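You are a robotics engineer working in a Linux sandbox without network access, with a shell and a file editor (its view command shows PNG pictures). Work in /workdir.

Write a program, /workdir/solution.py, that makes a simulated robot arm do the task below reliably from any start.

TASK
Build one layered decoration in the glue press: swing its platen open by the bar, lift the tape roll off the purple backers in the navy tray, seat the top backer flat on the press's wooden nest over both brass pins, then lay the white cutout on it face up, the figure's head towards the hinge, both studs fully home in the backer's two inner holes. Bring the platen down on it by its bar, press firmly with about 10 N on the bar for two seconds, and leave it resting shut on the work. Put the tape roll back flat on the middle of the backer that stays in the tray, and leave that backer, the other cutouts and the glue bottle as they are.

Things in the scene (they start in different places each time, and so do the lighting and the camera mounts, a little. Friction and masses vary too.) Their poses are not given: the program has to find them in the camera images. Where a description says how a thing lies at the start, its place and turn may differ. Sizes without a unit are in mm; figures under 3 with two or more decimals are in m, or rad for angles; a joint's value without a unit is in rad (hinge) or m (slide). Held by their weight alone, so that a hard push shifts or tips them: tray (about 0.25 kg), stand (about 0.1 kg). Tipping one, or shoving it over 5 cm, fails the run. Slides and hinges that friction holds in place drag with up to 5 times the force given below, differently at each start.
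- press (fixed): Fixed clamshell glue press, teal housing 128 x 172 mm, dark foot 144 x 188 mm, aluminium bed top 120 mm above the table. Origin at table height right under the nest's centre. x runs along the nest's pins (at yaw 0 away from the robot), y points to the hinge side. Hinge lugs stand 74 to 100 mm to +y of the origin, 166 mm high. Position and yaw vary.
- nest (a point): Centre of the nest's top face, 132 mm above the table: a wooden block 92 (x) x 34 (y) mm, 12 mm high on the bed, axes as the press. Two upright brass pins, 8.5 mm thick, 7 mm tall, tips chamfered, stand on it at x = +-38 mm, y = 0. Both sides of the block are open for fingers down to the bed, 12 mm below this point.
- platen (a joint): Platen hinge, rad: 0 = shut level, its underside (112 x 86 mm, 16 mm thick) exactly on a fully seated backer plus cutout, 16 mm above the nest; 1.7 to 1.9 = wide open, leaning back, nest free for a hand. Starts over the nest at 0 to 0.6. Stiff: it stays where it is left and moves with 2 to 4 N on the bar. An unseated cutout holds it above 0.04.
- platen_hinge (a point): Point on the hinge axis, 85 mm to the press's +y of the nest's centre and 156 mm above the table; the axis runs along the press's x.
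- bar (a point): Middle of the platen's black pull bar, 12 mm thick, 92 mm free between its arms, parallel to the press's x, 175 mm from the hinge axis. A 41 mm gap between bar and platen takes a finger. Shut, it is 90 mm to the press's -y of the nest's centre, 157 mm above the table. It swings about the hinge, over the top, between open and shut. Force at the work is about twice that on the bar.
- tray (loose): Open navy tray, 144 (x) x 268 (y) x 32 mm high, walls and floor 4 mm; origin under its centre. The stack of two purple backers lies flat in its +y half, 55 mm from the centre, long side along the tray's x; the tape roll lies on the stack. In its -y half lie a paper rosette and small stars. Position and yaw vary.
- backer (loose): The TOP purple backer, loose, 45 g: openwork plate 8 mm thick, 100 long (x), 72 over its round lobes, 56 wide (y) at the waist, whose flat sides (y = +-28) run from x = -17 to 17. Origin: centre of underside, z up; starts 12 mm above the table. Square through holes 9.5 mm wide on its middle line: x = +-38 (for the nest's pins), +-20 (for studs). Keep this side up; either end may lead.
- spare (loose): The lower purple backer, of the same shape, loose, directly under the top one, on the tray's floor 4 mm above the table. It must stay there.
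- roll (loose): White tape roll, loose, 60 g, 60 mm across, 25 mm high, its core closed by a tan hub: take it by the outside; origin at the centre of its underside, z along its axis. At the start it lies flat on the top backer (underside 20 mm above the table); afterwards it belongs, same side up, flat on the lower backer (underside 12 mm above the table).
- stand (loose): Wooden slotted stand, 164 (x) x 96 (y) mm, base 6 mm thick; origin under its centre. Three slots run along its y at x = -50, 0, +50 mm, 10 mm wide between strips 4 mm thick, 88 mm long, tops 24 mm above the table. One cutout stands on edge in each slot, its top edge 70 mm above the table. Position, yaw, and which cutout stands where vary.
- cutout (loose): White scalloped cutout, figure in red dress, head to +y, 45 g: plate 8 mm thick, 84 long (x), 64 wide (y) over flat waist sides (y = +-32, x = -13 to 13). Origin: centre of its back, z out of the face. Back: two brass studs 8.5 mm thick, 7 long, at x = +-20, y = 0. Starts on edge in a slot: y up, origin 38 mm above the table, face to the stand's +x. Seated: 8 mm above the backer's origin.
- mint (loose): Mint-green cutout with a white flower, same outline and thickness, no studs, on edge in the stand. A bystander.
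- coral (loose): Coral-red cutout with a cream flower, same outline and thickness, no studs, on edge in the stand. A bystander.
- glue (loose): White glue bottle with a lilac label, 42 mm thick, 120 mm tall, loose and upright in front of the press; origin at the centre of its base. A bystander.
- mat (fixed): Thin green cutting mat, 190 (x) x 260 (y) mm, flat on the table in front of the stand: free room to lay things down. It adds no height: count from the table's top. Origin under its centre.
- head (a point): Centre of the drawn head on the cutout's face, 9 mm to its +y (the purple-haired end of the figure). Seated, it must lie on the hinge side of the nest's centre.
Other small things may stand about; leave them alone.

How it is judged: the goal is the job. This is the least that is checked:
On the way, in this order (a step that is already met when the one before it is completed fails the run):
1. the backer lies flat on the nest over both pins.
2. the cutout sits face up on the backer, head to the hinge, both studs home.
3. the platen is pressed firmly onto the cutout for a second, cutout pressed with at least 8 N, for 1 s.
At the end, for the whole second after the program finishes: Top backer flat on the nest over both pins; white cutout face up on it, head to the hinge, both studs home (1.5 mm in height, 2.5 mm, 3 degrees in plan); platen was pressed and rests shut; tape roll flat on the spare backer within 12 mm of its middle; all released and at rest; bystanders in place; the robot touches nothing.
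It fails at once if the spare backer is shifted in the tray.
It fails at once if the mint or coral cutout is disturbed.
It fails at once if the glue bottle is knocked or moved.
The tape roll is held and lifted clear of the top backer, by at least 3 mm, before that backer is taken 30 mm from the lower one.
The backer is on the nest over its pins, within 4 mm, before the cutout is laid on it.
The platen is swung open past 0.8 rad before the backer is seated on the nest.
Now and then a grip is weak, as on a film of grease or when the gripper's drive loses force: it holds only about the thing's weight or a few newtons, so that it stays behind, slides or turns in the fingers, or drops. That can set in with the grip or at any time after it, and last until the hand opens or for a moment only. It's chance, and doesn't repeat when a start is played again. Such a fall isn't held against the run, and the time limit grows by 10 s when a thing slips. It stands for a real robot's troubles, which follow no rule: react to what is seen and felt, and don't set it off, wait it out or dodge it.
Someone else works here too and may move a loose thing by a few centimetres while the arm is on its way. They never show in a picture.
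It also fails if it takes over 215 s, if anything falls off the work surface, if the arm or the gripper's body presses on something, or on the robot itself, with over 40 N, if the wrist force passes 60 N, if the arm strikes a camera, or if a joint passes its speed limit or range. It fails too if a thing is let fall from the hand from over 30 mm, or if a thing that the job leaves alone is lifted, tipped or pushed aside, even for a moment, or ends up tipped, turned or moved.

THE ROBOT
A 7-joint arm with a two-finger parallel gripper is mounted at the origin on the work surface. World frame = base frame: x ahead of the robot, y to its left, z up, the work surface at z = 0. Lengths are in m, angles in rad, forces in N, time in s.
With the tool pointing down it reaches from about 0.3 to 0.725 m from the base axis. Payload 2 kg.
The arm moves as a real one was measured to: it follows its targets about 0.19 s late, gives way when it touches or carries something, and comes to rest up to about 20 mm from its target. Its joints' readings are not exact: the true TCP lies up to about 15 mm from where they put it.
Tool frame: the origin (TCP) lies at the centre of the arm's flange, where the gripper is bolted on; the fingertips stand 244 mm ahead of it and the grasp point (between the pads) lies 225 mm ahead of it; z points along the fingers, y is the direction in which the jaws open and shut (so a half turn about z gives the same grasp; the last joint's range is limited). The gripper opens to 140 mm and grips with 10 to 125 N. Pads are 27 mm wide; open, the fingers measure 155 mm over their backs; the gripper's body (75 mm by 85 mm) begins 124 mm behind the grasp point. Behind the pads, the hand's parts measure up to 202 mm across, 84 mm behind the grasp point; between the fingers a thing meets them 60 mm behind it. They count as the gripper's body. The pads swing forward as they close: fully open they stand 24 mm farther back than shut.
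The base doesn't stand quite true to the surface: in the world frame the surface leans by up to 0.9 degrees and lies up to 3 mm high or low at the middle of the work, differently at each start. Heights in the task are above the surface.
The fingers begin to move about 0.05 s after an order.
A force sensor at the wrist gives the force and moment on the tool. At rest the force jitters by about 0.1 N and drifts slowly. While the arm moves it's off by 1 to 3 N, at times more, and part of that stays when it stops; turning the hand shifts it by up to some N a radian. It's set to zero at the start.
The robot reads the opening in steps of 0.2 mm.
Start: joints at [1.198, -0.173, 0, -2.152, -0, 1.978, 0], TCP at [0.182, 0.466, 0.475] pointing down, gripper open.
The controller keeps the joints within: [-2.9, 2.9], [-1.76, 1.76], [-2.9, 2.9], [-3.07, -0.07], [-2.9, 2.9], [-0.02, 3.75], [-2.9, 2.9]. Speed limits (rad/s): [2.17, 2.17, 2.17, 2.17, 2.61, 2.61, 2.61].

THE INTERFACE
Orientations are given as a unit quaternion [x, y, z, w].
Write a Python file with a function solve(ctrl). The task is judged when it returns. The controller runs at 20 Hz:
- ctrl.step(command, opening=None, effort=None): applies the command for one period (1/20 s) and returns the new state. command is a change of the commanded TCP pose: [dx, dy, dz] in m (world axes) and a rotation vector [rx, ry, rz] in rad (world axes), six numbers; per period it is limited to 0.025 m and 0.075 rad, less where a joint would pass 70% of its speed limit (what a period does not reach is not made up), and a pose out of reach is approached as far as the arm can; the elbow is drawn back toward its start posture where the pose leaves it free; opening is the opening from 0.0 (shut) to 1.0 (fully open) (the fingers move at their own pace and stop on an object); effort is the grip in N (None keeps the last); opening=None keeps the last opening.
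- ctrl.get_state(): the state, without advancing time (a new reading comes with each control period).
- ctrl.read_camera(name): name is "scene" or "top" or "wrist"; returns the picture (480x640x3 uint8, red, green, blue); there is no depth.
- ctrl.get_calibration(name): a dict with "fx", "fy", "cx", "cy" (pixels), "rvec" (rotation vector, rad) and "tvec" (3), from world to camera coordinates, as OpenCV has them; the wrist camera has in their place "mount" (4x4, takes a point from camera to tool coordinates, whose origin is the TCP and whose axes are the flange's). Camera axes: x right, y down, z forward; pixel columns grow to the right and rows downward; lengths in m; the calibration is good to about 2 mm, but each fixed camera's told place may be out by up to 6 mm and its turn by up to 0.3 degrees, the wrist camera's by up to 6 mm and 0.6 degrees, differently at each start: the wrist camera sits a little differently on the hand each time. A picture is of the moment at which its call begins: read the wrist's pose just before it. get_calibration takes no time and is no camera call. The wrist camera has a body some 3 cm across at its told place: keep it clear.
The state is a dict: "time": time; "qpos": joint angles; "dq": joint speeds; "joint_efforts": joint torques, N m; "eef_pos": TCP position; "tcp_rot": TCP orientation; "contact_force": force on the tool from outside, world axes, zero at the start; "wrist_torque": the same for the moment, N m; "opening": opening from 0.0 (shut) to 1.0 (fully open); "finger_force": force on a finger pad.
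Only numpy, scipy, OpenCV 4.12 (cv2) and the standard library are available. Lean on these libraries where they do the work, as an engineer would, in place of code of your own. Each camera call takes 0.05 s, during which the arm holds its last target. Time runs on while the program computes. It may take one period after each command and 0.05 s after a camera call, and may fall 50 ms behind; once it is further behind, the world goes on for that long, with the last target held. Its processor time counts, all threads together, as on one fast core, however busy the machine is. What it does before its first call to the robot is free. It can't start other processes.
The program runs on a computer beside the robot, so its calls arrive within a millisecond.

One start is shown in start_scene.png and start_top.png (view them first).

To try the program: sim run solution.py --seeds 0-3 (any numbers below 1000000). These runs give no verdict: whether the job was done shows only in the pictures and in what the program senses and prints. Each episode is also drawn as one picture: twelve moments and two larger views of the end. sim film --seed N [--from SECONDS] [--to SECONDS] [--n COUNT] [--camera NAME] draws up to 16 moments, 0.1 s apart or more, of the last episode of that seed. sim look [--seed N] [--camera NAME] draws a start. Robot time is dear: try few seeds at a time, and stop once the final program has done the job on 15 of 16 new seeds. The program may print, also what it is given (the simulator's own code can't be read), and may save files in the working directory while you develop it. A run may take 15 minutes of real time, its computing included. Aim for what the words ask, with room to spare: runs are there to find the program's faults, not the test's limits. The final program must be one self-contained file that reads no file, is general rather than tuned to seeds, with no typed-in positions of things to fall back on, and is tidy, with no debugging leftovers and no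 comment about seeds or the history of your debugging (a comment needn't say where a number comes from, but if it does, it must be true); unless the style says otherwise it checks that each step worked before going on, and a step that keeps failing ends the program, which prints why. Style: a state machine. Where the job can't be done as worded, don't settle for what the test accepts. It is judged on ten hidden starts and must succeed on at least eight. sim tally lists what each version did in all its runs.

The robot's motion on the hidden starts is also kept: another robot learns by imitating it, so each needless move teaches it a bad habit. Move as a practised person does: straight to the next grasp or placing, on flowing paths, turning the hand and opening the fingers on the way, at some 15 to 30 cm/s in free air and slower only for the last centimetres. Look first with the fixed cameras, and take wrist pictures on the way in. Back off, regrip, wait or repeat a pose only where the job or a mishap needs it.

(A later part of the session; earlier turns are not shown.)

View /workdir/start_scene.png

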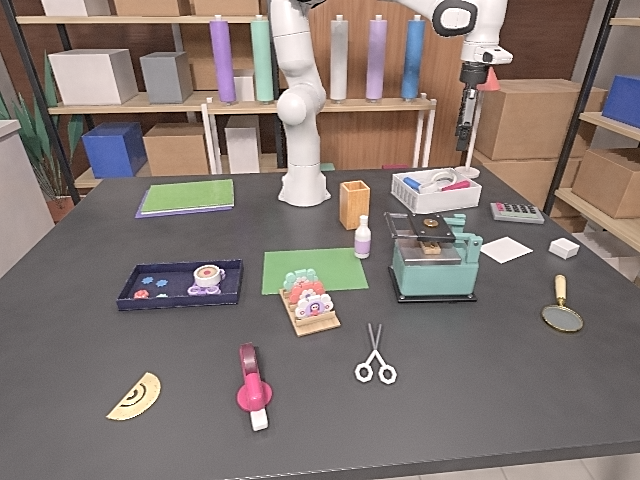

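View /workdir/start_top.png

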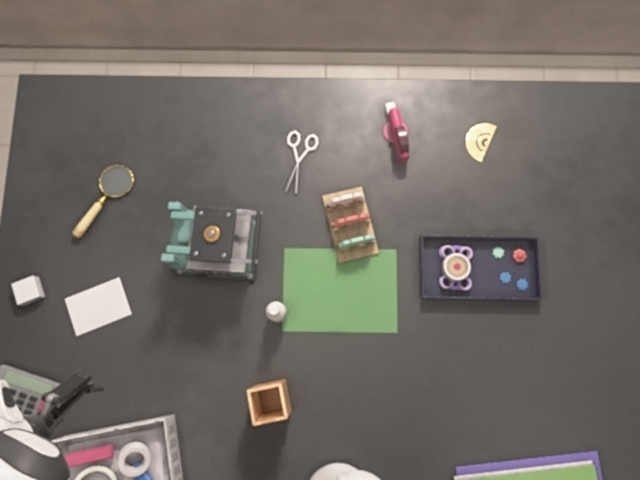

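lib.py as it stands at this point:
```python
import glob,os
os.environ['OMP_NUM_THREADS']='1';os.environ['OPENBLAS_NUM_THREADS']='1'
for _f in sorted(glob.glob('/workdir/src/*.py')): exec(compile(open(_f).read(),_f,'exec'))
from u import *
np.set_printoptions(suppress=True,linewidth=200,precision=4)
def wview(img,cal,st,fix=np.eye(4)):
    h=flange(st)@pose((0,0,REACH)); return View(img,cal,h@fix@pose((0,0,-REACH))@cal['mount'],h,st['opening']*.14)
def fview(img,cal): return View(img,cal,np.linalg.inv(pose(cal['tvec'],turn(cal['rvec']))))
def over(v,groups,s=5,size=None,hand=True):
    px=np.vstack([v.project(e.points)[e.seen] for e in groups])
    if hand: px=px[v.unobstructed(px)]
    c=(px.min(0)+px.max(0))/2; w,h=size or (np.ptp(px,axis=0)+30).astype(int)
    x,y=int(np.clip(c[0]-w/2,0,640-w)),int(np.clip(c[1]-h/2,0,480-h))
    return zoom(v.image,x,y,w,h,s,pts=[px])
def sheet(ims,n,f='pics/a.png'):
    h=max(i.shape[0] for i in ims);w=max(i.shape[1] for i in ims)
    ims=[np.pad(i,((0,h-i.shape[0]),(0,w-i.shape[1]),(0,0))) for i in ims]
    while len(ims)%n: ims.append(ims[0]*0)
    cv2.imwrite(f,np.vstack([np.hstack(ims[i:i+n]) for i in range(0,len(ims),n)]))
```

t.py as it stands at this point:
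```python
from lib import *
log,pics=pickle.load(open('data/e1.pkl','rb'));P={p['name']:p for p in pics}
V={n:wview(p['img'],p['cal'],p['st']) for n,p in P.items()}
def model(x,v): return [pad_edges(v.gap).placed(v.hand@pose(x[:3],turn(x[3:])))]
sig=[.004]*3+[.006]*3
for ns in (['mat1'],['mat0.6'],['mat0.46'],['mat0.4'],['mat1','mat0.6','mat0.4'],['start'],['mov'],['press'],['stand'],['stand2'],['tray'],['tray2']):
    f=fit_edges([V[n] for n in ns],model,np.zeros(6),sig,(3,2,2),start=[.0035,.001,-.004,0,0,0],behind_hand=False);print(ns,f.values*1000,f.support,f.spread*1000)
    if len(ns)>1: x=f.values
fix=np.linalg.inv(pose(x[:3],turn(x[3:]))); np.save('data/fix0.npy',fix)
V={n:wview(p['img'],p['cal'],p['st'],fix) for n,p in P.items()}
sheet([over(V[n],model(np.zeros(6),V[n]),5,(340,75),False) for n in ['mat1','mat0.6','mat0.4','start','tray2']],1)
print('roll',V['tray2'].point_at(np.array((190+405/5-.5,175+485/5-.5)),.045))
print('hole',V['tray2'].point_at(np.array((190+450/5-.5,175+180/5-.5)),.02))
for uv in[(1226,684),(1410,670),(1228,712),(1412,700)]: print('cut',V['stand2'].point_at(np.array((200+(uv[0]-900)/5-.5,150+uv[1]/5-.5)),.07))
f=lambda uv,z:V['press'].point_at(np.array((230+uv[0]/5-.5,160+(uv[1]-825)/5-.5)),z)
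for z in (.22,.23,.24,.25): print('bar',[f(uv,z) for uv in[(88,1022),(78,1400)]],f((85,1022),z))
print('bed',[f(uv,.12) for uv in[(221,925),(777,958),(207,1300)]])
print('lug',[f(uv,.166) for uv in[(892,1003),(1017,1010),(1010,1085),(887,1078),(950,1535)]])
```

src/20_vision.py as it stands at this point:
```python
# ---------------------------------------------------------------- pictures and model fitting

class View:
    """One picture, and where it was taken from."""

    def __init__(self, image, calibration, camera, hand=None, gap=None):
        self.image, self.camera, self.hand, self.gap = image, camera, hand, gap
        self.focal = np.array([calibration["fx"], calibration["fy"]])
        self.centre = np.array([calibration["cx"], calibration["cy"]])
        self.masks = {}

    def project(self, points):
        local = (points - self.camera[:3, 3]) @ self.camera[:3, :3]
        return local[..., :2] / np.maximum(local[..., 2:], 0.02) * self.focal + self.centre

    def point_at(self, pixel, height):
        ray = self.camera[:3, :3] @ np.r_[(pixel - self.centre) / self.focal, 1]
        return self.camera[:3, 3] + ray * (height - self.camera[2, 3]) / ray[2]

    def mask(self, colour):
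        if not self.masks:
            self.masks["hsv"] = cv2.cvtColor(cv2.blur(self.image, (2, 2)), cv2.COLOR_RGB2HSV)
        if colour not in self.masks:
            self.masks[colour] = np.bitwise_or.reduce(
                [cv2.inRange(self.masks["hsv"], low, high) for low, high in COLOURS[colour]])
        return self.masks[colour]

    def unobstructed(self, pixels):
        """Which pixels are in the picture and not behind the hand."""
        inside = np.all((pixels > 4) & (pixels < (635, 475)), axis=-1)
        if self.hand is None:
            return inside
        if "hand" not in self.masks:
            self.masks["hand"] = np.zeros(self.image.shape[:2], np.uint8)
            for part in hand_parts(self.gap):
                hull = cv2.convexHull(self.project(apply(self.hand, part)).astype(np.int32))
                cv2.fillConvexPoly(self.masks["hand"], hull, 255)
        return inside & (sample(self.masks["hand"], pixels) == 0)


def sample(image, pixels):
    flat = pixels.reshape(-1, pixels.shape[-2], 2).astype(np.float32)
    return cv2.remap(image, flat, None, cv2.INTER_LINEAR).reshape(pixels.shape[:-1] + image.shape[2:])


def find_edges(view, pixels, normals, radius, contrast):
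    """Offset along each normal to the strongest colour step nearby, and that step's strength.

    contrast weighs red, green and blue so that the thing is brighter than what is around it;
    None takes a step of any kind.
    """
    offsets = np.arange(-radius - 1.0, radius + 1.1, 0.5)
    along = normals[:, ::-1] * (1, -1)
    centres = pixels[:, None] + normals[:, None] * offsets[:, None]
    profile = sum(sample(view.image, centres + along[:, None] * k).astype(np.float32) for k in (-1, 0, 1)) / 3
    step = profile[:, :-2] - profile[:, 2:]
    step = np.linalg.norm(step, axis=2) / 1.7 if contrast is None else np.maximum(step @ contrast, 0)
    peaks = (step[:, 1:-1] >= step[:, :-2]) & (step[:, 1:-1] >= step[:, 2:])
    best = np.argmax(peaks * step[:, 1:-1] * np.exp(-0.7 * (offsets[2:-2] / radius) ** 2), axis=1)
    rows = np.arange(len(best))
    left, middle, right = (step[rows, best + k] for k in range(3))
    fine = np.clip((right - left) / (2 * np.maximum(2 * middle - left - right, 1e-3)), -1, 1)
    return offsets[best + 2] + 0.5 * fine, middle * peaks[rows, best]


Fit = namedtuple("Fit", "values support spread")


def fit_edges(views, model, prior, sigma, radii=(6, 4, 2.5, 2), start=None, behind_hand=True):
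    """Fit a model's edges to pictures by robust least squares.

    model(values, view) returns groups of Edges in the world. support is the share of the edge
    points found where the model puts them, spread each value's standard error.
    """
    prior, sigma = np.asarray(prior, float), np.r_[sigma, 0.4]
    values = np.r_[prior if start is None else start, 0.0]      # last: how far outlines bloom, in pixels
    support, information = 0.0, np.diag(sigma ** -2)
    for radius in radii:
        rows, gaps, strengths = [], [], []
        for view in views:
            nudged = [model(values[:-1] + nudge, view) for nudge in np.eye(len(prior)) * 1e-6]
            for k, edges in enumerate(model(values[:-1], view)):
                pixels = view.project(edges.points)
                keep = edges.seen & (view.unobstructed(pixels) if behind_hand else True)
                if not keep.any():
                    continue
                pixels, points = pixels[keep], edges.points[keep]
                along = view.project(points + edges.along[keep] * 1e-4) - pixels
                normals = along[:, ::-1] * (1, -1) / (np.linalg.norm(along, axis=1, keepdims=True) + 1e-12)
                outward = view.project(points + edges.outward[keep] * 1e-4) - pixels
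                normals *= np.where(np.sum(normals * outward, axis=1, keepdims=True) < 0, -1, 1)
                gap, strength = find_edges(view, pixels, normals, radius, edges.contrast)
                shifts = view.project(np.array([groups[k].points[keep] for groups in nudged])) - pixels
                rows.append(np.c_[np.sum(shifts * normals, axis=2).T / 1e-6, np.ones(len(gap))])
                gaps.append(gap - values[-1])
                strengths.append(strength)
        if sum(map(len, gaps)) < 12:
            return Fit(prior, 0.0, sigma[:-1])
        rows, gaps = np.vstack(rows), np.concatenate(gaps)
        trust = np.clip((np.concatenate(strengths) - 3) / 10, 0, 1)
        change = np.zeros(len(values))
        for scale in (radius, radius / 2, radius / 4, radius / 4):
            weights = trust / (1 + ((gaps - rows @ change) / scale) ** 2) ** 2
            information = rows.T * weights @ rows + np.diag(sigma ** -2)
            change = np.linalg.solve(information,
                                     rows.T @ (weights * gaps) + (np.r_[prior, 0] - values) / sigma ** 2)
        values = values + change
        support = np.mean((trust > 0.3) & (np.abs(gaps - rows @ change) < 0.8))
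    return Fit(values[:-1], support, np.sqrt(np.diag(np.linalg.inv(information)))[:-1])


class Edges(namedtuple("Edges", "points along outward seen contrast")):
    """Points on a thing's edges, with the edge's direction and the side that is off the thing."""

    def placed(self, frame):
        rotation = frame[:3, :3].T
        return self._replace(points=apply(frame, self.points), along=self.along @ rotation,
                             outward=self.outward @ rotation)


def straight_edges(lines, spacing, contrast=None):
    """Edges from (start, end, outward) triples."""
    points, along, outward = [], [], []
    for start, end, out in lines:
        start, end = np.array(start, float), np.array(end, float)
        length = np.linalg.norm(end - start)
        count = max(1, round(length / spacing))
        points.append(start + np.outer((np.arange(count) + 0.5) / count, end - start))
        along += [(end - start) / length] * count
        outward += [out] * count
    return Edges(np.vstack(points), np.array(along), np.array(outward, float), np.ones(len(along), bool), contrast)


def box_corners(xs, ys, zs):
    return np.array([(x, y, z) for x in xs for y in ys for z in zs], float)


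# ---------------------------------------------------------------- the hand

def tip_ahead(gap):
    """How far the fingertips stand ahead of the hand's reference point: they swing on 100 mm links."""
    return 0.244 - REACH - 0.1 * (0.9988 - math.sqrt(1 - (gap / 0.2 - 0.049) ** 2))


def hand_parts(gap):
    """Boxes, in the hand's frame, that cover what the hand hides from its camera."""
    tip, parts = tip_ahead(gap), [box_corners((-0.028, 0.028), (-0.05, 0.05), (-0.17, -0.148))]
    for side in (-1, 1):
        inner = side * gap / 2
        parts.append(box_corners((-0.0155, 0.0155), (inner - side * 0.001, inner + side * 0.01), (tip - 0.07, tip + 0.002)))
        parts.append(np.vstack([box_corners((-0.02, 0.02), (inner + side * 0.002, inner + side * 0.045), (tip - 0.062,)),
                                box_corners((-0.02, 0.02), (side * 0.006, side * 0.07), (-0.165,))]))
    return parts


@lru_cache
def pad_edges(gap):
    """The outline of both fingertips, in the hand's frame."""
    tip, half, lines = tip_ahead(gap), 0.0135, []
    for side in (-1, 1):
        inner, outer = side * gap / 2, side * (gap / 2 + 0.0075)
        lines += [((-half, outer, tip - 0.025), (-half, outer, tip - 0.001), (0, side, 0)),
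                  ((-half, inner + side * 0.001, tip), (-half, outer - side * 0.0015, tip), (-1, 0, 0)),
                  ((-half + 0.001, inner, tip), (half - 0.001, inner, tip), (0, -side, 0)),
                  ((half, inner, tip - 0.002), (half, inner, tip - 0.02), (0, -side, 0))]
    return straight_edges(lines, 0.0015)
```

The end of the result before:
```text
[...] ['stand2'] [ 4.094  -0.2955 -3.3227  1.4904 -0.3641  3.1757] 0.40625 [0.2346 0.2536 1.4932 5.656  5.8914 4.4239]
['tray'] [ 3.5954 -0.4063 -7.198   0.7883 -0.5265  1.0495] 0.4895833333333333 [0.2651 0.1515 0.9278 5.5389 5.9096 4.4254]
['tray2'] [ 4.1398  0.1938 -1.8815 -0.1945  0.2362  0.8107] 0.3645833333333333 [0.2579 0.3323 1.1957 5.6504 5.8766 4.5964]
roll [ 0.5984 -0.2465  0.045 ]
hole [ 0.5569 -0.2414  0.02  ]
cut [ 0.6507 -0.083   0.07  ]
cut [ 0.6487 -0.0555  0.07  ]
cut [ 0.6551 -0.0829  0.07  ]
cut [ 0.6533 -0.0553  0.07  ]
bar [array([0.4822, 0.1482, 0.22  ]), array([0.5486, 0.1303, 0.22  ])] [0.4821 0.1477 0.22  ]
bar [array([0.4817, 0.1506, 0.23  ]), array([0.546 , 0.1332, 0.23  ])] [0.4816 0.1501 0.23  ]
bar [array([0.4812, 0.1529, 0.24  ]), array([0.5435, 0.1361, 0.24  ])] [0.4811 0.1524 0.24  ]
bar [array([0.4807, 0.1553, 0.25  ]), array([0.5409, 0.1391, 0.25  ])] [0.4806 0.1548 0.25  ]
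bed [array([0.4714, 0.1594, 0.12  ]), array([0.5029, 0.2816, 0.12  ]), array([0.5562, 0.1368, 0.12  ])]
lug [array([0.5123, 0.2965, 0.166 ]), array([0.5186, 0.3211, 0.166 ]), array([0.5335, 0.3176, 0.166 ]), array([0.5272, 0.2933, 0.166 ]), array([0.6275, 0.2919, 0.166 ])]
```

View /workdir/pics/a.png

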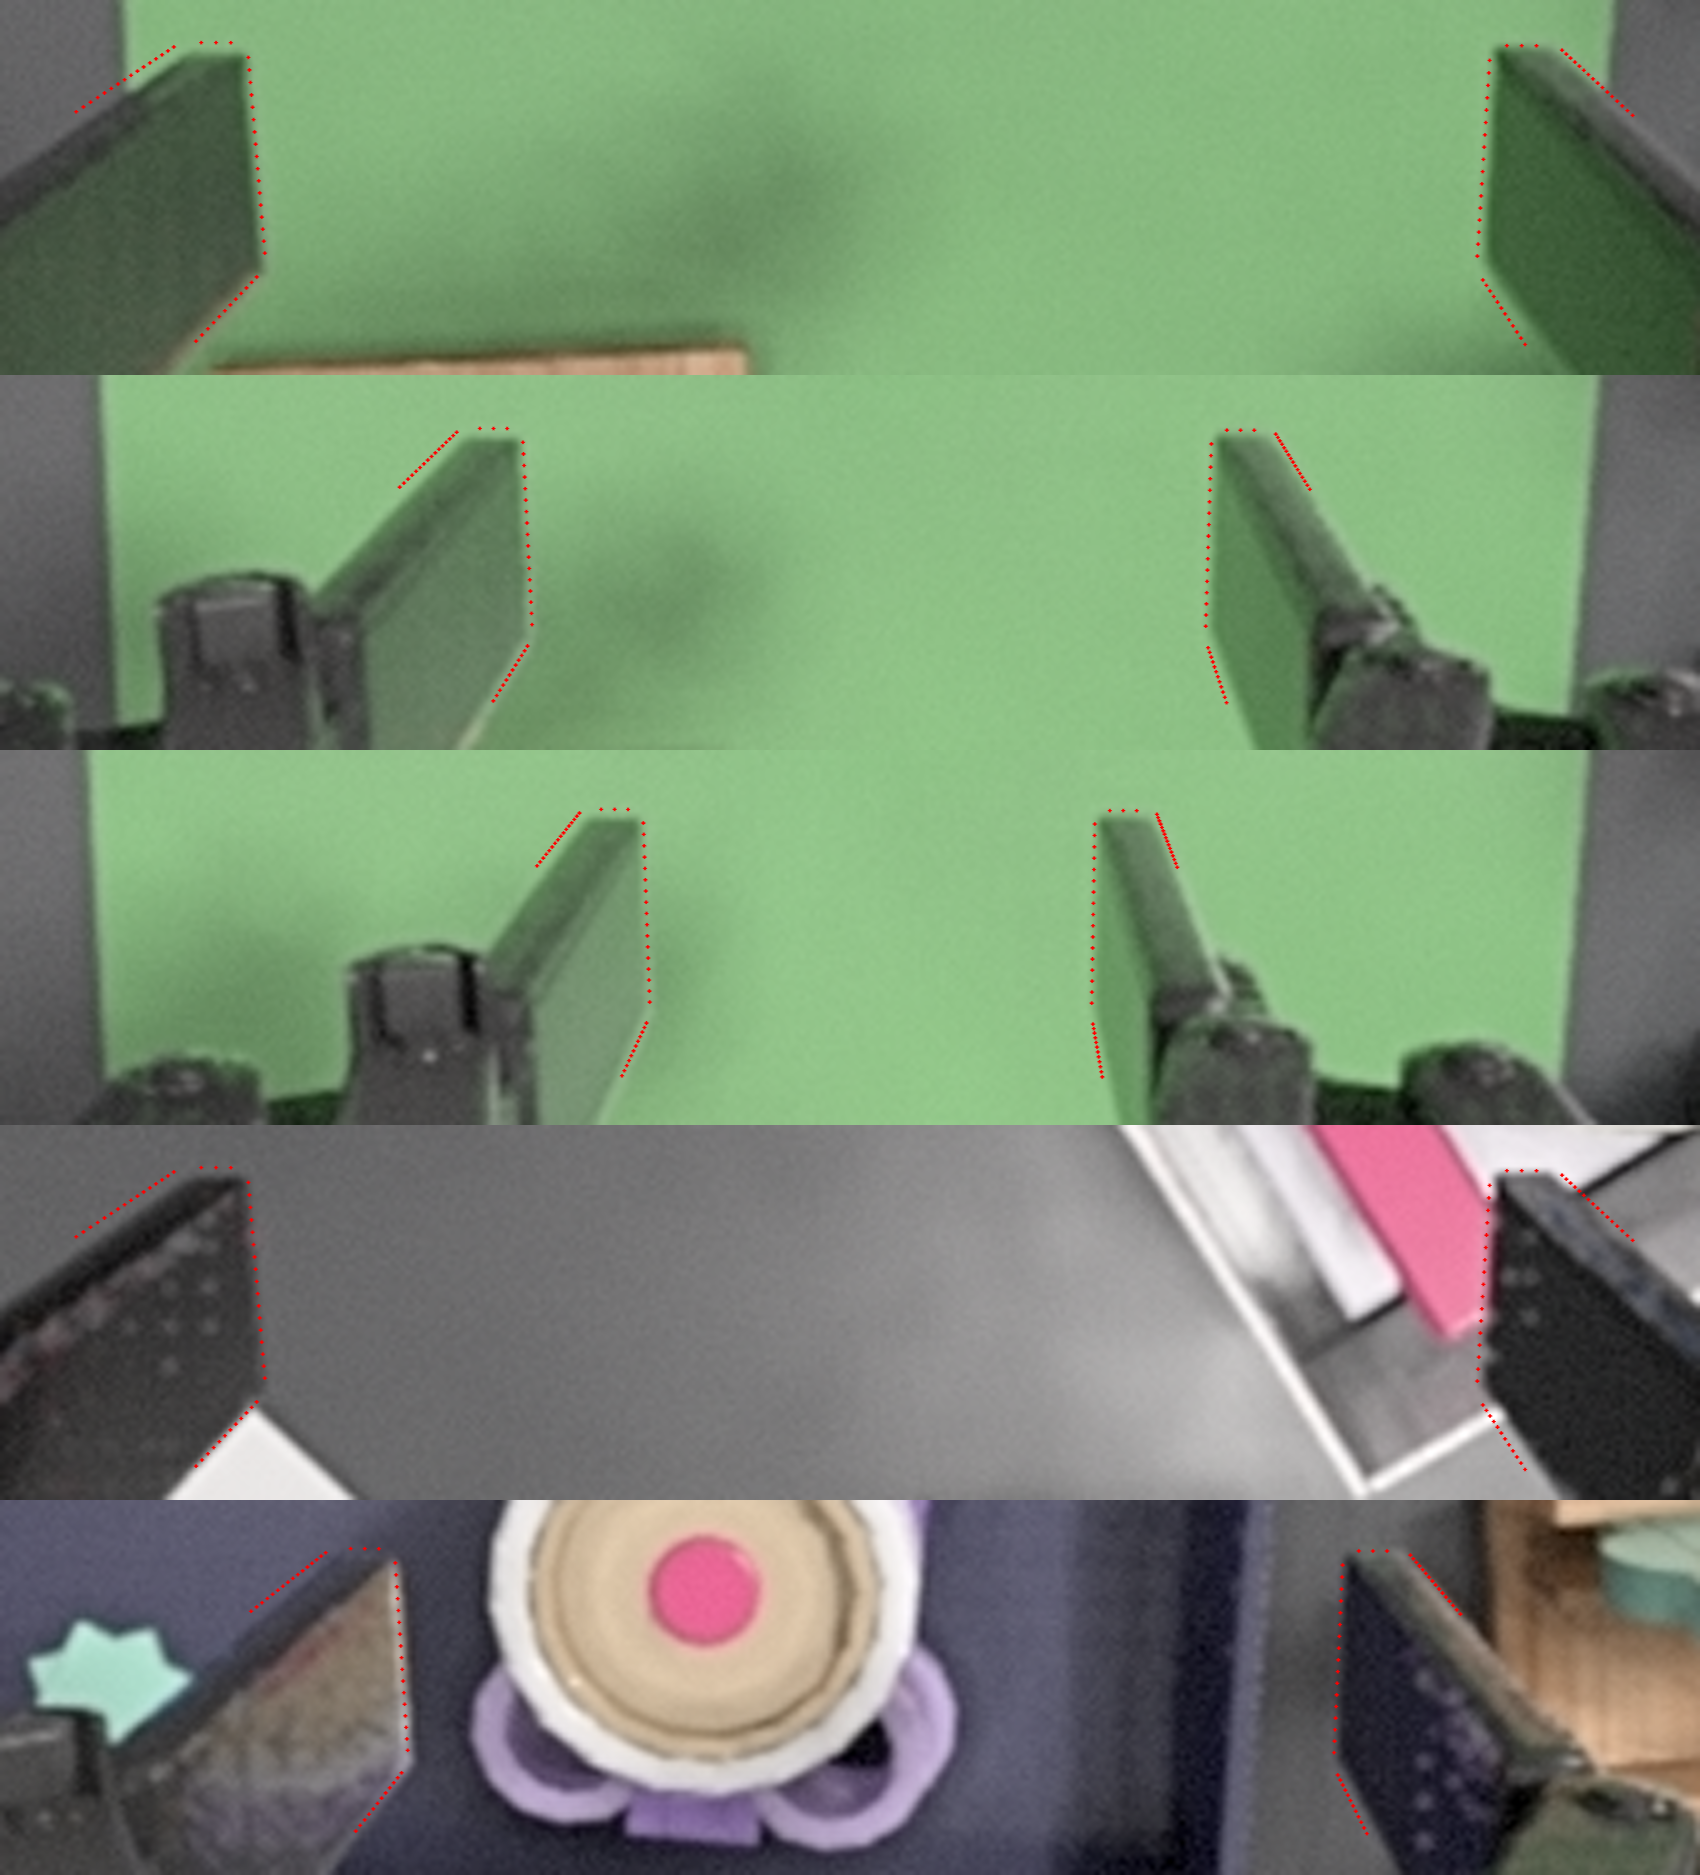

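```bash
cd /workdir; cat > t.py <<'E'
from lib import *
log,pics=pickle.load(open('data/e1.pkl','rb'));P={p['name']:p for p in pics}
V={n:wview(p['img'],p['cal'],p['st']) for n,p in P.items()}
C=np.array([-.33,-.34,-.33])
def pads(gap,g):
    tip, half, lines = tip_ahead(gap)+g[3]*(gap/.14)**2, 0.0135+g[0], []
    for side in (-1, 1):
        inner, outer = side * (gap / 2+g[1]), side * (gap / 2 + 0.0065+g[2])
        lines += [((-half, outer, tip - 0.025), (-half, outer, tip - 0.001), (0, side, 0)),
                  ((-half, inner + side * 0.001, tip), (-half, outer - side * 0.001, tip), (-1, 0, 0)),
                  ((-half + 0.001, inner, tip), (half - 0.001, inner, tip), (0, -side, 0)),
                  ((half, inner, tip - 0.002), (half, inner, tip - 0.02), (0, -side, 0))]
    return straight_edges(lines, 0.0015,C)
def model(x,v): return [pads(v.gap,x[6:]).placed(v.hand@pose(x[:3],turn(x[3:6])))]
for sg in ([.002,.002,.002,1e-6],[.002]*4):
  f=fit_edges([V[n] for n in V if n!='mat0'],model,np.zeros(10),[.004]*3+[.006]*3+sg,(3,3,2,2,2),start=[.0035,-.001,-.003,0,0,0,0,0,0,0],behind_hand=False);print(f.values*1000,f.support,f.spread*1000)
x=f.values
for n in V:
    f=fit_edges([V[n]],model,np.r_[np.zeros(6),x[6:]],[.004]*3+[.006]*3+[1e-6]*4,(3,2,2),start=x,behind_hand=False);print(n,f.values[:6]*1000,f.support,f.spread[:3]*1000)
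sheet([over(V[n],model(x,V[n]),5,(340,75),False) for n in ['mat1','mat0.6','mat0.4','start','tray2']],1)
E
python3 t.py
```

View /workdir/pics/a.png

```text
[ 3.3019 -1.3432 -2.7173 -7.7346 -0.6305 -1.0984 -1.1433  0.564   0.4042  0.    ] 0.7527173913043478 [0.1765 0.0399 0.3683 3.1853 3.848  1.5321 0.125  0.208  0.1557 0.001 ]
[ 3.1995 -1.3712 -3.3829 -7.3988 -1.7564 -1.1292 -1.1619  0.5554  0.3123  0.705 ] 0.7608695652173914 [0.1999 0.0448 0.7825 3.1517 4.1515 1.4949 0.1314 0.2066 0.1758 0.6302]
start [ 3.3227 -1.5823 -2.9696 -0.8145 -0.497  -2.817 ] 0.8152173913043478 [0.2163 0.1175 0.4456]
mov [ 3.7498 -1.5597 -3.3761 -4.0027 -0.6031 -7.6106] 0.8478260869565217 [0.2178 0.1305 0.4579]
press [ 3.0455 -1.3275 -2.4341 -0.7359  0.4038  1.4329] 0.4891304347826087 [0.4305 0.1494 1.5067]
stand [ 4.1292 -1.5083 -3.2353 -1.1675 -0.2468 -1.5497] 0.717391304347826 [0.2159 0.1901 0.7826]
stand2 [ 3.875  -1.2301 -2.5012 -2.4481 -0.3679 -4.8171] 0.7608695652173914 [0.2019 0.16   0.6773]
tray [ 3.4812 -1.1995 -2.9505 -2.1158 -0.1365 -2.7856] 0.8369565217391305 [0.1907 0.1147 0.5554]
tray2 [ 3.2915 -1.0742 -2.4424  0.5151 -0.1021  0.9031] 0.8913043478260869 [0.2029 0.1111 0.5827]
mat1 [ 3.2046 -1.4539 -3.2896 -0.7065 -0.0072 -2.7865] 0.8804347826086957 [0.2144 0.1059 0.4   ]
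mat0.6 [ 3.1827 -1.3751 -2.8325 -3.1559 -0.0483 -2.7443] 1.0 [0.1652 0.1025 0.6703]
mat0.46 [ 3.1452 -1.3701 -2.9694 -3.5235 -0.2331 -0.8332] 1.0 [0.1889 0.1046 0.8669]
mat0.4 [ 3.3289 -1.3587 -2.6072 -3.1199  0.007   0.3284] 1.0 [0.1992 0.1002 0.9311]
mat0.1 [ 4.0981 -1.2713 -1.5385 -2.3893 -0.3582  2.039 ] 0.9347826086956522 [0.4829 0.1304 1.7749]
mat0 [ 3.2471 -1.4495 -2.6996 -1.091  -0.0597  0.4307] 0.45652173913043476 [1.0534 0.2599 3.4353]
```

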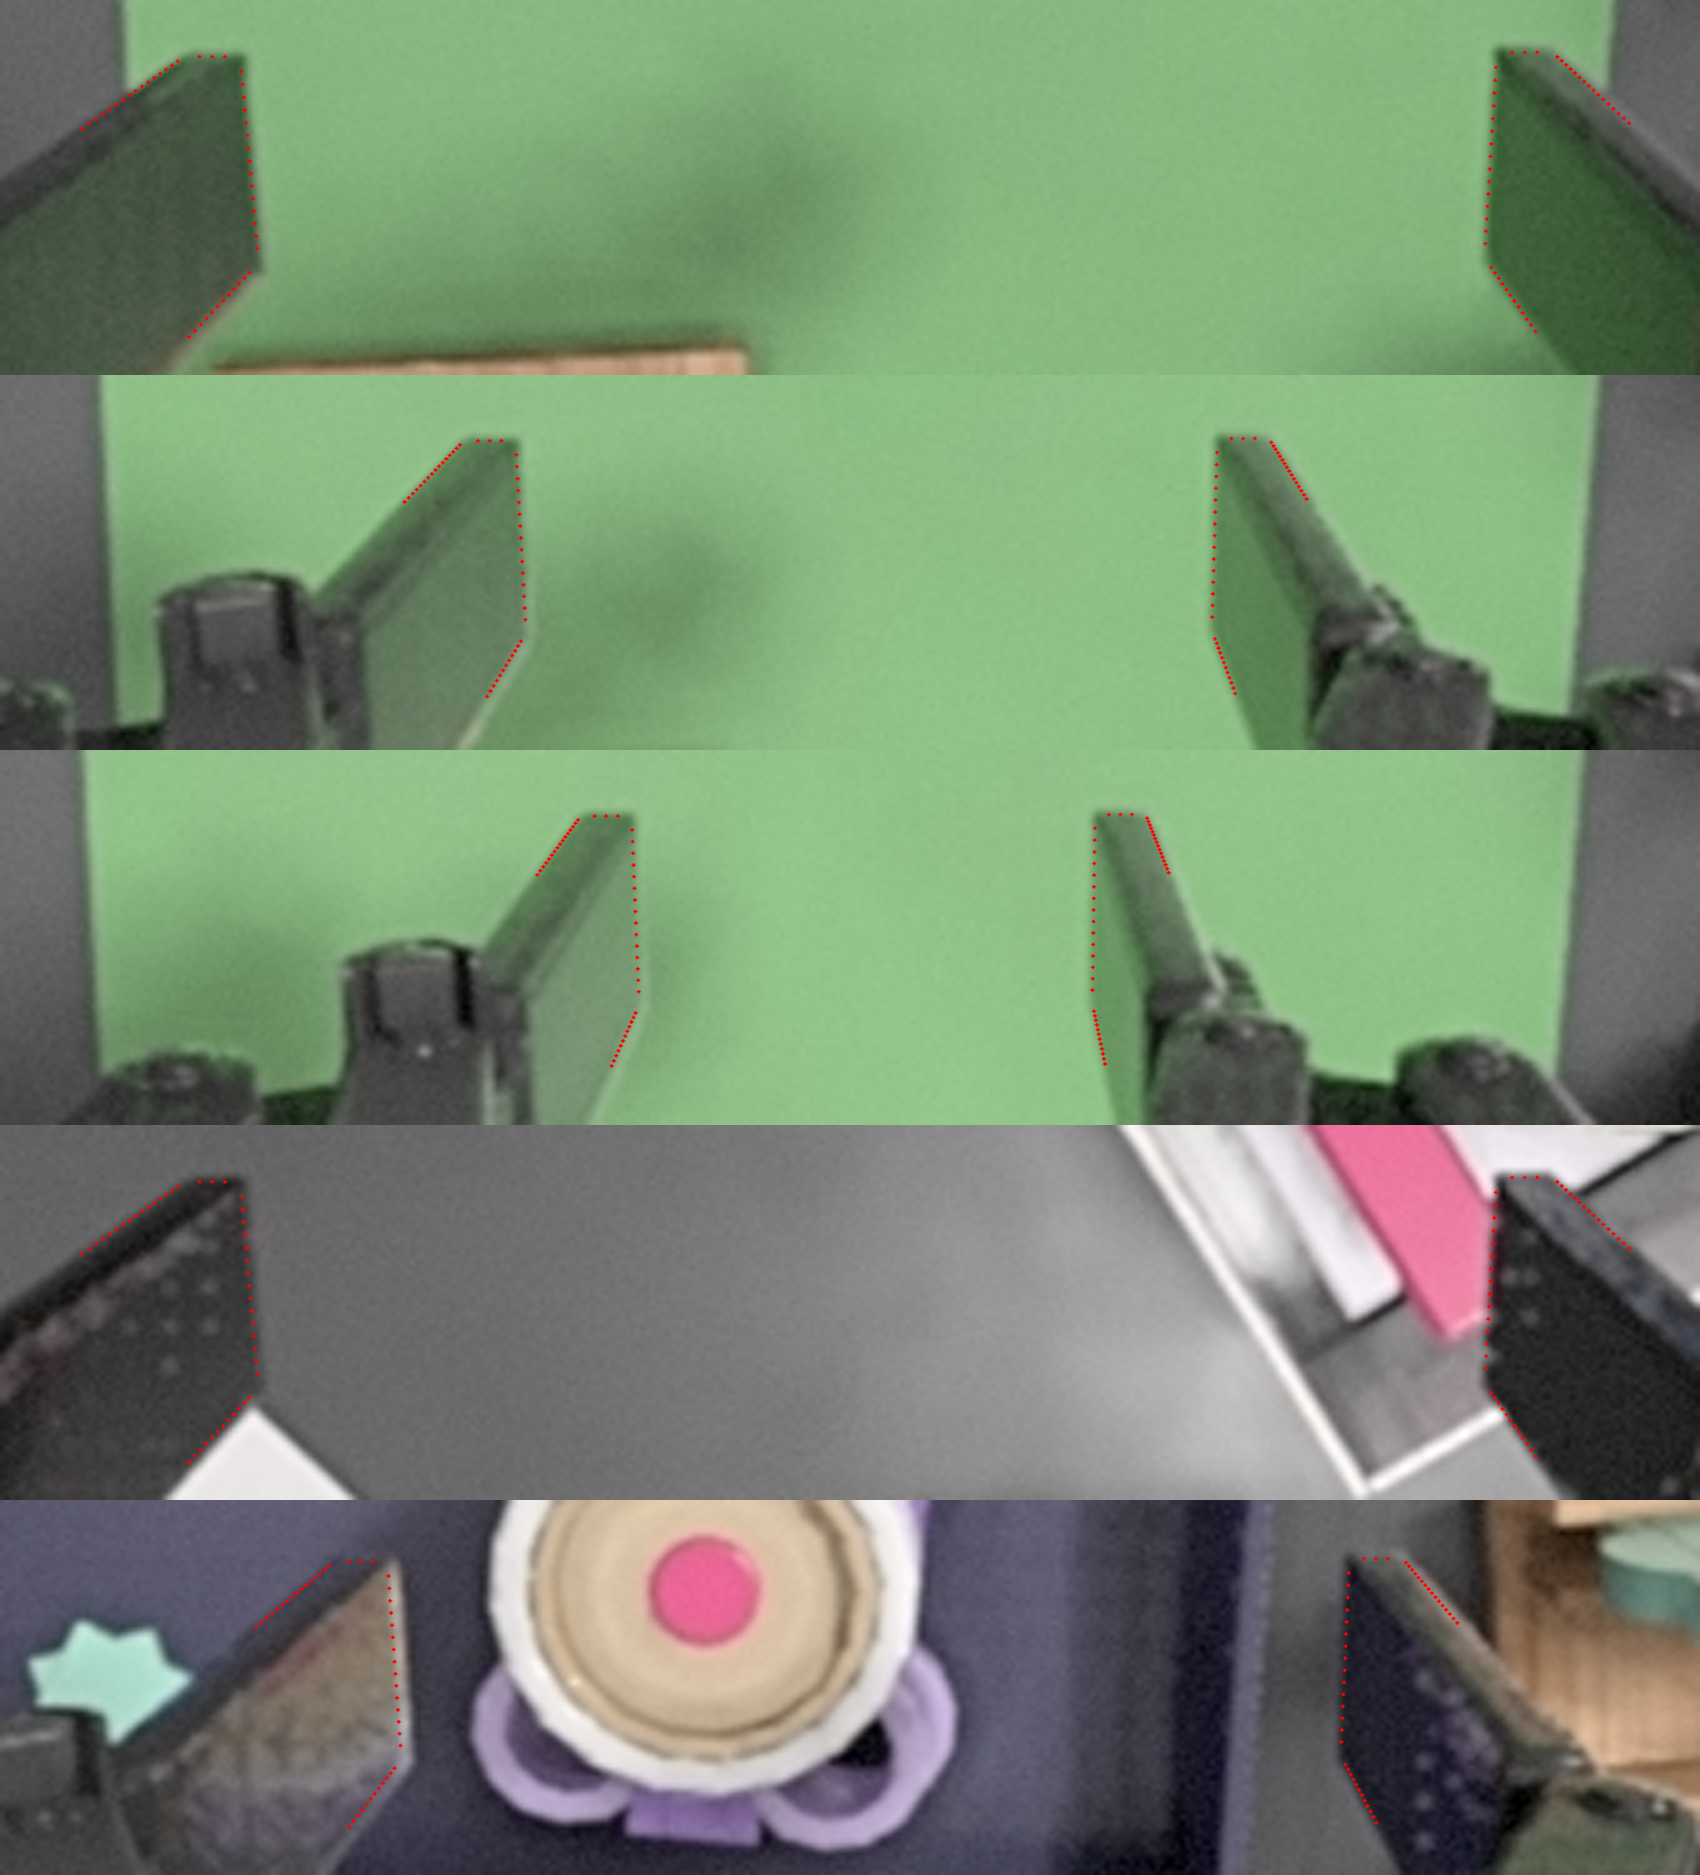

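```bash
cd /workdir; python3 - <<'E'
s=open('src/20_vision.py').read()
s=s.replace("tip, half, lines = tip_ahead(gap), 0.0135, []","tip, half, lines = tip_ahead(gap), 0.01235, []").replace("side * gap / 2, side * (gap / 2 + 0.0075)","side * (gap / 2 + 0.00055), side * (gap / 2 + 0.0069)").replace("outer - side * 0.0015","outer - side * 0.001").replace("straight_edges(lines, 0.0015)","straight_edges(lines, 0.0015, -BRIGHT)")
s=s.replace("class View:","BRIGHT = np.full(3, 1 / 3)\n\n\nclass View:")
open('src/20_vision.py','w').write(s)
E
cat > rec.txt <<'E'

import pickle, hashlib, sys, traceback, time as _time
class Rec:
    def __init__(s,c): s.c=c; s.log=[]; s.pics=[]; s.tag=''; s.extra=None
    def get_state(s): return s.c.get_state()
    def get_calibration(s,n): return s.c.get_calibration(n)
    def step(s,cmd,opening=None,effort=None):
        st=s.c.step(cmd,opening,effort); a=sys._getframe(1).f_locals.get('self')
        s.log.append(dict(st,cmd=np.array(cmd),err=a.error() if abs(st['time']-a.time)<0 else twist_between(pose(st['eef_pos'],Rotation.from_quat(st['tcp_rot']).as_matrix())@pose((0,0,REACH)),a.reference(st['time']-DELAY)),trim=a.trim.copy(),zero=a.force_zero.copy(),o=opening)); return st
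    def read_camera(s,n):
        st=s.c.get_state(); im=s.c.read_camera(n); s.pics.append(dict(name=s.tag or sys._getframe(2).f_code.co_name,cam=n,st=st,img=im,cal=s.c.get_calibration(n))); return im
_solve=solve
def solve(ctrl):
    r=Rec(ctrl); k=hashlib.md5(np.round(ctrl.get_calibration('top')['tvec'],6).tobytes()).hexdigest()[:6]; print('KEY',k)
    try: _solve(r)
    except Exception: print(traceback.format_exc())
    for n in ('top','scene'): r.tag='end'; r.read_camera(n)
    pickle.dump((r.log,r.pics),open(f'data/run_{k}.pkl','wb'))
E
cat > e2.txt <<'E'
def solve(c):
    a=Arm(c)
    def until(t):
        while a.time<t: a.tick()
    def pic(n,cam='wrist'):
        c.tag=n; c.read_camera(cam); a.read(); print(n,round(a.time,2),(a.error()*1000).round(1),a.raw_force.round(1),round(a.gap*1000,1),round(a.state['finger_force'],1),a.hand[:3,3].round(4),a.state['qpos'].round(2))
    def go(T,d,w=.3): until(a.stroke(T,d)+w)
    def H(x,y,z,yaw): return pose((x,y,z),turn((0,0,yaw))@DOWN)
    def touch(maxd,F=3,v=.012):
        a.zero_force(); t=a.shift([0,0,-maxd],maxd/v*1.2)
        while a.time<t+.3 and a.force[2]<F: a.tick()
        a.restart(a.hand); until(a.time+.2)
    PR=flat_pose(.546,.2107,0,-.26)
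    def bar(an): return PR@pose((0,.085-.175*math.cos(an),.156+.175*math.sin(an)-.008),DOWN)
    a.opening=.05; a.shift([0,0,.08],1); go(pose((0,0,.08))@bar(.37),2.2); pic('bar0'); go(bar(.37),1); pic('bar1')
    a.opening=0;a.effort=25; until(a.time+.6); pic('bar2')
    t=a.stroke(bar(1.8),3,curve=lambda u:twist_between(bar(.37),bar(.37+1.43*u))); until(t+.4); pic('open')
    a.opening=.04; until(a.time+.3); go(pose((0,0,.05))@a.goal,.7); pic('open2'); pic('opentop','top'); pic('opensc','scene')
    a.opening=.1;go(PR@pose((0,-.04,.36),DOWN),1); pic('nest0')
    go(PR@pose((0,0,.2),DOWN),1.2); pic('nest1')
    a.opening=.085; go(H(.598,-.2465,.12,-.05),2.5); go(H(.598,-.2465,.028,-.05),1.2); pic('roll0')
    a.opening=0;a.effort=20; until(a.time+.6); pic('roll1'); go(pose((0,0,.1))@a.goal,1); pic('roll2')
    go(H(.44,.05,.12,0),1.8,0); go(H(.44,.05,.02,0),1); touch(.025); pic('roll3'); a.opening=.085; until(a.time+.4); go(H(.44,.05,.12,0),1); pic('roll4')
    a.opening=.075;go(H(.595,-.2445,.11,-.07),1.8); pic('back0'); go(H(.595,-.2445,.05,-.07),.8); pic('back1'); go(H(.595,-.2445,.016,-.07),.8); pic('back2')
    a.opening=0;a.effort=25; until(a.time+.6); pic('back3'); go(pose((0,0,.2))@a.goal,1.5); pic('back4')
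    go(PR@pose((0,0,.2),DOWN),2.5); pic('ins0'); go(PR@pose((0,0,.155),DOWN),1); pic('ins1'); touch(.03,4); pic('ins2'); a.opening=.075; until(a.time+.4); pic('ins3'); go(PR@pose((0,0,.22),DOWN),1); pic('ins4')
    a.opening=.11; C=H(.652,-.069,.034,.07); go(pose((0,0,.1))@C,2); pic('cut0'); go(C,1.3); pic('cut1'); a.opening=0; until(a.time+.6); pic('cut2'); go(pose((0,0,.15))@C,1.3); pic('cut3')
    L=pose((.45,-.07,.12),turn((0,0,1.1))@turn((0,-1.05,0))@DOWN); go(L,2.5); pic('lay0'); go(pose((0,0,-.07))@L,1); touch(.05,2.5); pic('lay1');pic('laysc','scene'); a.opening=.11; until(a.time+.8); pic('lay2')
    go(pose((0,0,.08))@a.goal,1); go(H(.45,-.07,.1,1.1+1.57),2); pic('re0'); go(H(.45,-.07,.04,1.1+1.57),1); pic('re1');  pic('retop','top')
E
cat src/*.py e2.txt rec.txt > e2.py; time sim run e2.py --seeds 0
```

```text
seed 0: ran (61.18 s, 0.08 s of it while the program computed)
  peaks (forces smoothed over 0.04 s; joint_speed as a share of its limit): {'wrist_N': 16.69, 'joint_speed': 0.69}
  printed:
    KEY 61f3f2
    bar0 2.55 [-1.3 -0.4  0.3  0.8  0.8 -1.7] [ 1.7 -2.6 -0.3] 49.9 0.0 [0.5272 0.1355 0.291 ] [ 0.55 -0.06 -0.29 -1.88 -0.02  1.82  0.52]
    bar1 3.9 [-0.3 -0.1  0.1  0.   0.6  0.3] [ 1.9 -2.9 -0.3] 49.9 0.0 [0.5262 0.1353 0.2112] [ 0.45 -0.03 -0.2  -2.05 -0.01  2.02  0.52]
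    bar2 4.55 [ -2.6  -8.6   0.8 -13.4   8.5  -2.4] [ 4.9  3.2 -2.2] 11.2 26.3 [0.5285 0.1438 0.2105] [ 0.42 -0.03 -0.16 -2.05  0.01  2.04  0.52]
    open 8.0 [  4.4   5.7   9.5  17.6 -14.6   1.4] [-4.1 -6.7 -7.6] 10.9 24.4 [0.5737 0.3255 0.3089] [ 0.51  0.37  0.02 -1.26 -0.02  1.61  0.79]
    open2 9.35 [ -6.3  -4.2  -1.7 -10.8  17.   -1.3] [ 2.1 -2.8  0. ] 39.9 0.0 [0.5843 0.3355 0.3702] [ 0.51  0.44  0.02 -1.01 -0.01  1.46  0.78]
    opentop 9.4 [ -6.1  -4.1  -1.7 -10.5  16.5  -1.3] [ 2.1 -2.8 -0.1] 39.9 0.0 [0.5842 0.3354 0.3701] [ 0.51  0.44  0.02 -1.01 -0.01  1.46  0.78]
    opensc 9.45 [ -5.9  -4.   -1.6 -10.3  16.   -1.3] [ 1.9 -2.8 -0.1] 39.9 0.0 [0.584  0.3353 0.3701] [ 0.51  0.44  0.02 -1.01 -0.01  1.46  0.78]
    nest0 10.8 [-3.1 -1.  -1.9 -7.4 13.2  0.1] [ 2.1 -2.7 -0. ] 100.1 0.0 [0.5388 0.173  0.3619] [ 0.38  0.01 -0.07 -1.63  0.    1.65  0.57]
    nest1 12.35 [-0.7 -0.5  0.  -1.2  2.6 -0.3] [ 2.  -2.6 -0.1] 100.1 0.0 [0.5467 0.2112 0.2   ] [ 0.38  0.11 -0.02 -1.91  0.    2.02  0.63]
    roll0 16.75 [-0.5 -0.1  0.3 -0.6  0.9 -0.1] [ 1.9 -1.8 -0.1] 85.0 0.0 [ 0.5985 -0.2464  0.0277] [-0.29  0.49 -0.11 -1.83  0.07  2.31 -0.39]
    roll1 17.4 [-0.4 -0.1  0.2 -0.4  0.8 -0.2] [ 2.1 -2.3  0.6] 59.1 20.3 [ 0.5984 -0.2464  0.0278] [-0.31  0.49 -0.09 -1.83  0.06  2.31 -0.38]
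    roll2 18.75 [ 0.6 -0.1  0.6 -0.2 -1.7  0.2] [ 2.1 -2.2 -0.7] 59.1 20.2 [ 0.5974 -0.2464  0.1274] [-0.33  0.35 -0.07 -1.76  0.03  2.11 -0.36]
    roll3 23.3 [ 0.  -0.   0.   0.3  0.  -0.4] [-0.7 -2.5  6.2] 59.1 23.9 [0.4405 0.05   0.0104] [ 0.03  0.02  0.08 -2.59 -0.    2.61  0.12]
    roll4 25.05 [ 0.9 -0.4 -0.5 -1.1 -0.8  0.1] [ 2.  -2.  -0.3] 85.0 0.0 [0.4391 0.0504 0.1205] [ 0.06 -0.22  0.05 -2.51  0.02  2.29  0.1 ]
    back0 27.25 [-0.5 -0.3  0.9 -0.9 -1.  -1.8] [ 2.2 -2.1 -0.5] 75.0 0.0 [ 0.5955 -0.2442  0.1091] [-0.25  0.37 -0.15 -1.79  0.07  2.15 -0.36]
    back1 28.4 [-0.4  0.1  0.2 -0.6  1.  -0.6] [ 1.9 -2.1  0.1] 75.0 0.0 [ 0.5954 -0.2446  0.0498] [-0.3   0.44 -0.1  -1.83  0.06  2.28 -0.36]
    back2 29.55 [-0.3 -0.   0.1 -0.1  0.6 -0.2] [ 2.  -2.2 -0.2] 75.0 0.0 [ 0.5953 -0.2445  0.0159] [-0.32  0.5  -0.07 -1.85  0.05  2.34 -0.35]
    back3 30.25 [-0.3  0.  -0.  -0.   1.  -0. ] [ 2.1 -2.1  2.6] 55.2 24.9 [ 0.5953 -0.2445  0.016 ] [-0.33  0.5  -0.06 -1.85  0.04  2.34 -0.35]
    back4 32.1 [ 0.5  0.1  0.6 -0.4 -2.2  0.5] [ 2.3 -2.2 -0.6] 55.2 24.7 [ 0.5945 -0.2446  0.2154] [-0.34  0.28 -0.05 -1.64  0.01  1.91 -0.33]
    ins0 34.95 [-0.8  0.7  0.1  2.   1.1  0.9] [ 2.2 -2.7 -0.3] 55.2 24.7 [0.5468 0.21   0.1999] [ 0.16  0.11  0.21 -1.91 -0.03  2.02  0.65]
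    ins1 36.3 [-0.3  0.3  0.1  1.3  1.   0.2] [ 2.2 -2.5  0. ] 55.2 24.7 [0.5463 0.2104 0.1549] [ 0.24  0.15  0.14 -1.98 -0.03  2.13  0.65]
    ins2 38.05 [-0.4 -0.2  0.  -0.4  1.3  0. ] [ 1.1 -3.3  4.5] 55.2 25.0 [0.5475 0.2112 0.1459] [ 0.29  0.16  0.08 -1.99 -0.02  2.15  0.64]
    ins3 38.5 [-0.3  0.1  0.5  0.2  0.7  0.2] [ 2.3 -3.1  0.2] 75.0 0.0 [0.5473 0.211  0.1455] [ 0.3   0.16  0.07 -1.99 -0.01  2.15  0.64]
    ins4 39.85 [ 0.3  0.1  0.1  0.2 -1.2 -0.4] [ 2.1 -2.4  0.1] 75.0 0.0 [0.5457 0.2106 0.2199] [ 0.32  0.09  0.05 -1.88 -0.    1.97  0.63]
    cut0 42.2 [-1.1 -0.7  0.2 -0.2  2.  -0.2] [ 2.1 -1.6 -0.2] 109.9 0.0 [ 0.6531 -0.0683  0.1338] [-0.01  0.38 -0.1  -1.71  0.04  2.08 -0.2 ]
    cut1 43.85 [-0.5 -0.3  0.1 -0.6  0.9  0.9] [ 1.7 -1.7  0.1] 109.9 0.0 [ 0.6525 -0.0687  0.0339] [-0.04  0.5  -0.07 -1.79  0.04  2.29 -0.2 ]
    cut2 44.5 [-0.5 -0.2 -0.1 -1.2  1.2 -1.3] [ 2.  -2.   2.2] 81.9 26.4 [ 0.6525 -0.0688  0.0341] [-0.05  0.5  -0.06 -1.79  0.04  2.29 -0.2 ]
    cut3 46.15 [ 0.5  0.2  0.5  0.1 -1.9  0. ] [ 1.9 -1.5 -0.7] 81.9 26.2 [ 0.6515 -0.0692  0.1835] [-0.06  0.34 -0.05 -1.63  0.02  1.97 -0.19]
    lay0 49.0 [-0.3  3.5  0.1 -0.  -1.1  7.3] [-0.1 -1.3  2.1] 81.9 26.2 [ 0.4503 -0.0735  0.1199] [-0.52  0.15 -0.27 -2.42  1.06  1.82 -2.58]
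    lay1 53.75 [-0.6 -0.3 -0.2 -2.7  2.8  0.1] [-0.8 -1.4  3.4] 81.9 26.3 [ 0.4513 -0.0694  0.0188] [-0.89  0.42  0.13 -2.36  1.08  1.99 -2.75]
    laysc 53.8 [-0.6 -0.3 -0.3 -2.9  3.  -0.1] [-0.6 -1.1  3.1] 81.9 26.3 [ 0.4514 -0.0694  0.0189] [-0.89  0.42  0.13 -2.36  1.08  1.99 -2.75]
    lay2 54.65 [-0.  -0.1 -0.  -0.7  0.7 -0.2] [-0.5 -1.1  2.6] 109.9 0.0 [ 0.4508 -0.0697  0.0187] [-0.91  0.42  0.14 -2.36  1.07  2.   -2.74]
    re0 58.3 [ 1.2 -0.8 -0.2 -3.9 -0.2 -3.5] [-3.6 -1.7  0.2] 109.9 0.0 [ 0.4488 -0.0692  0.1002] [-0.31 -0.15  0.16 -2.5   0.04  2.35 -2.86]
    re1 59.65 [-0.  -0.1  0.5 -0.6  0.3 -0.3] [-2.9 -1.5  0.3] 109.9 0.0 [ 0.45   -0.0699  0.0395] [-0.26 -0.02  0.11 -2.54  0.    2.52 -2.83]
    retop 59.7 [-0.  -0.2  0.5 -0.6  0.3 -0.3] [-2.9 -1.5  0.1] 109.9 0.0 [ 0.45   -0.0698  0.0395] [-0.26 -0.02  0.11 -2.54  0.    2.52 -2.83]
seed 0 drawn, picture: /workdir/pics/film_14_0.png
1 run

real	3m36.658s
user	0m0.066s
sys	0m0.014s
```

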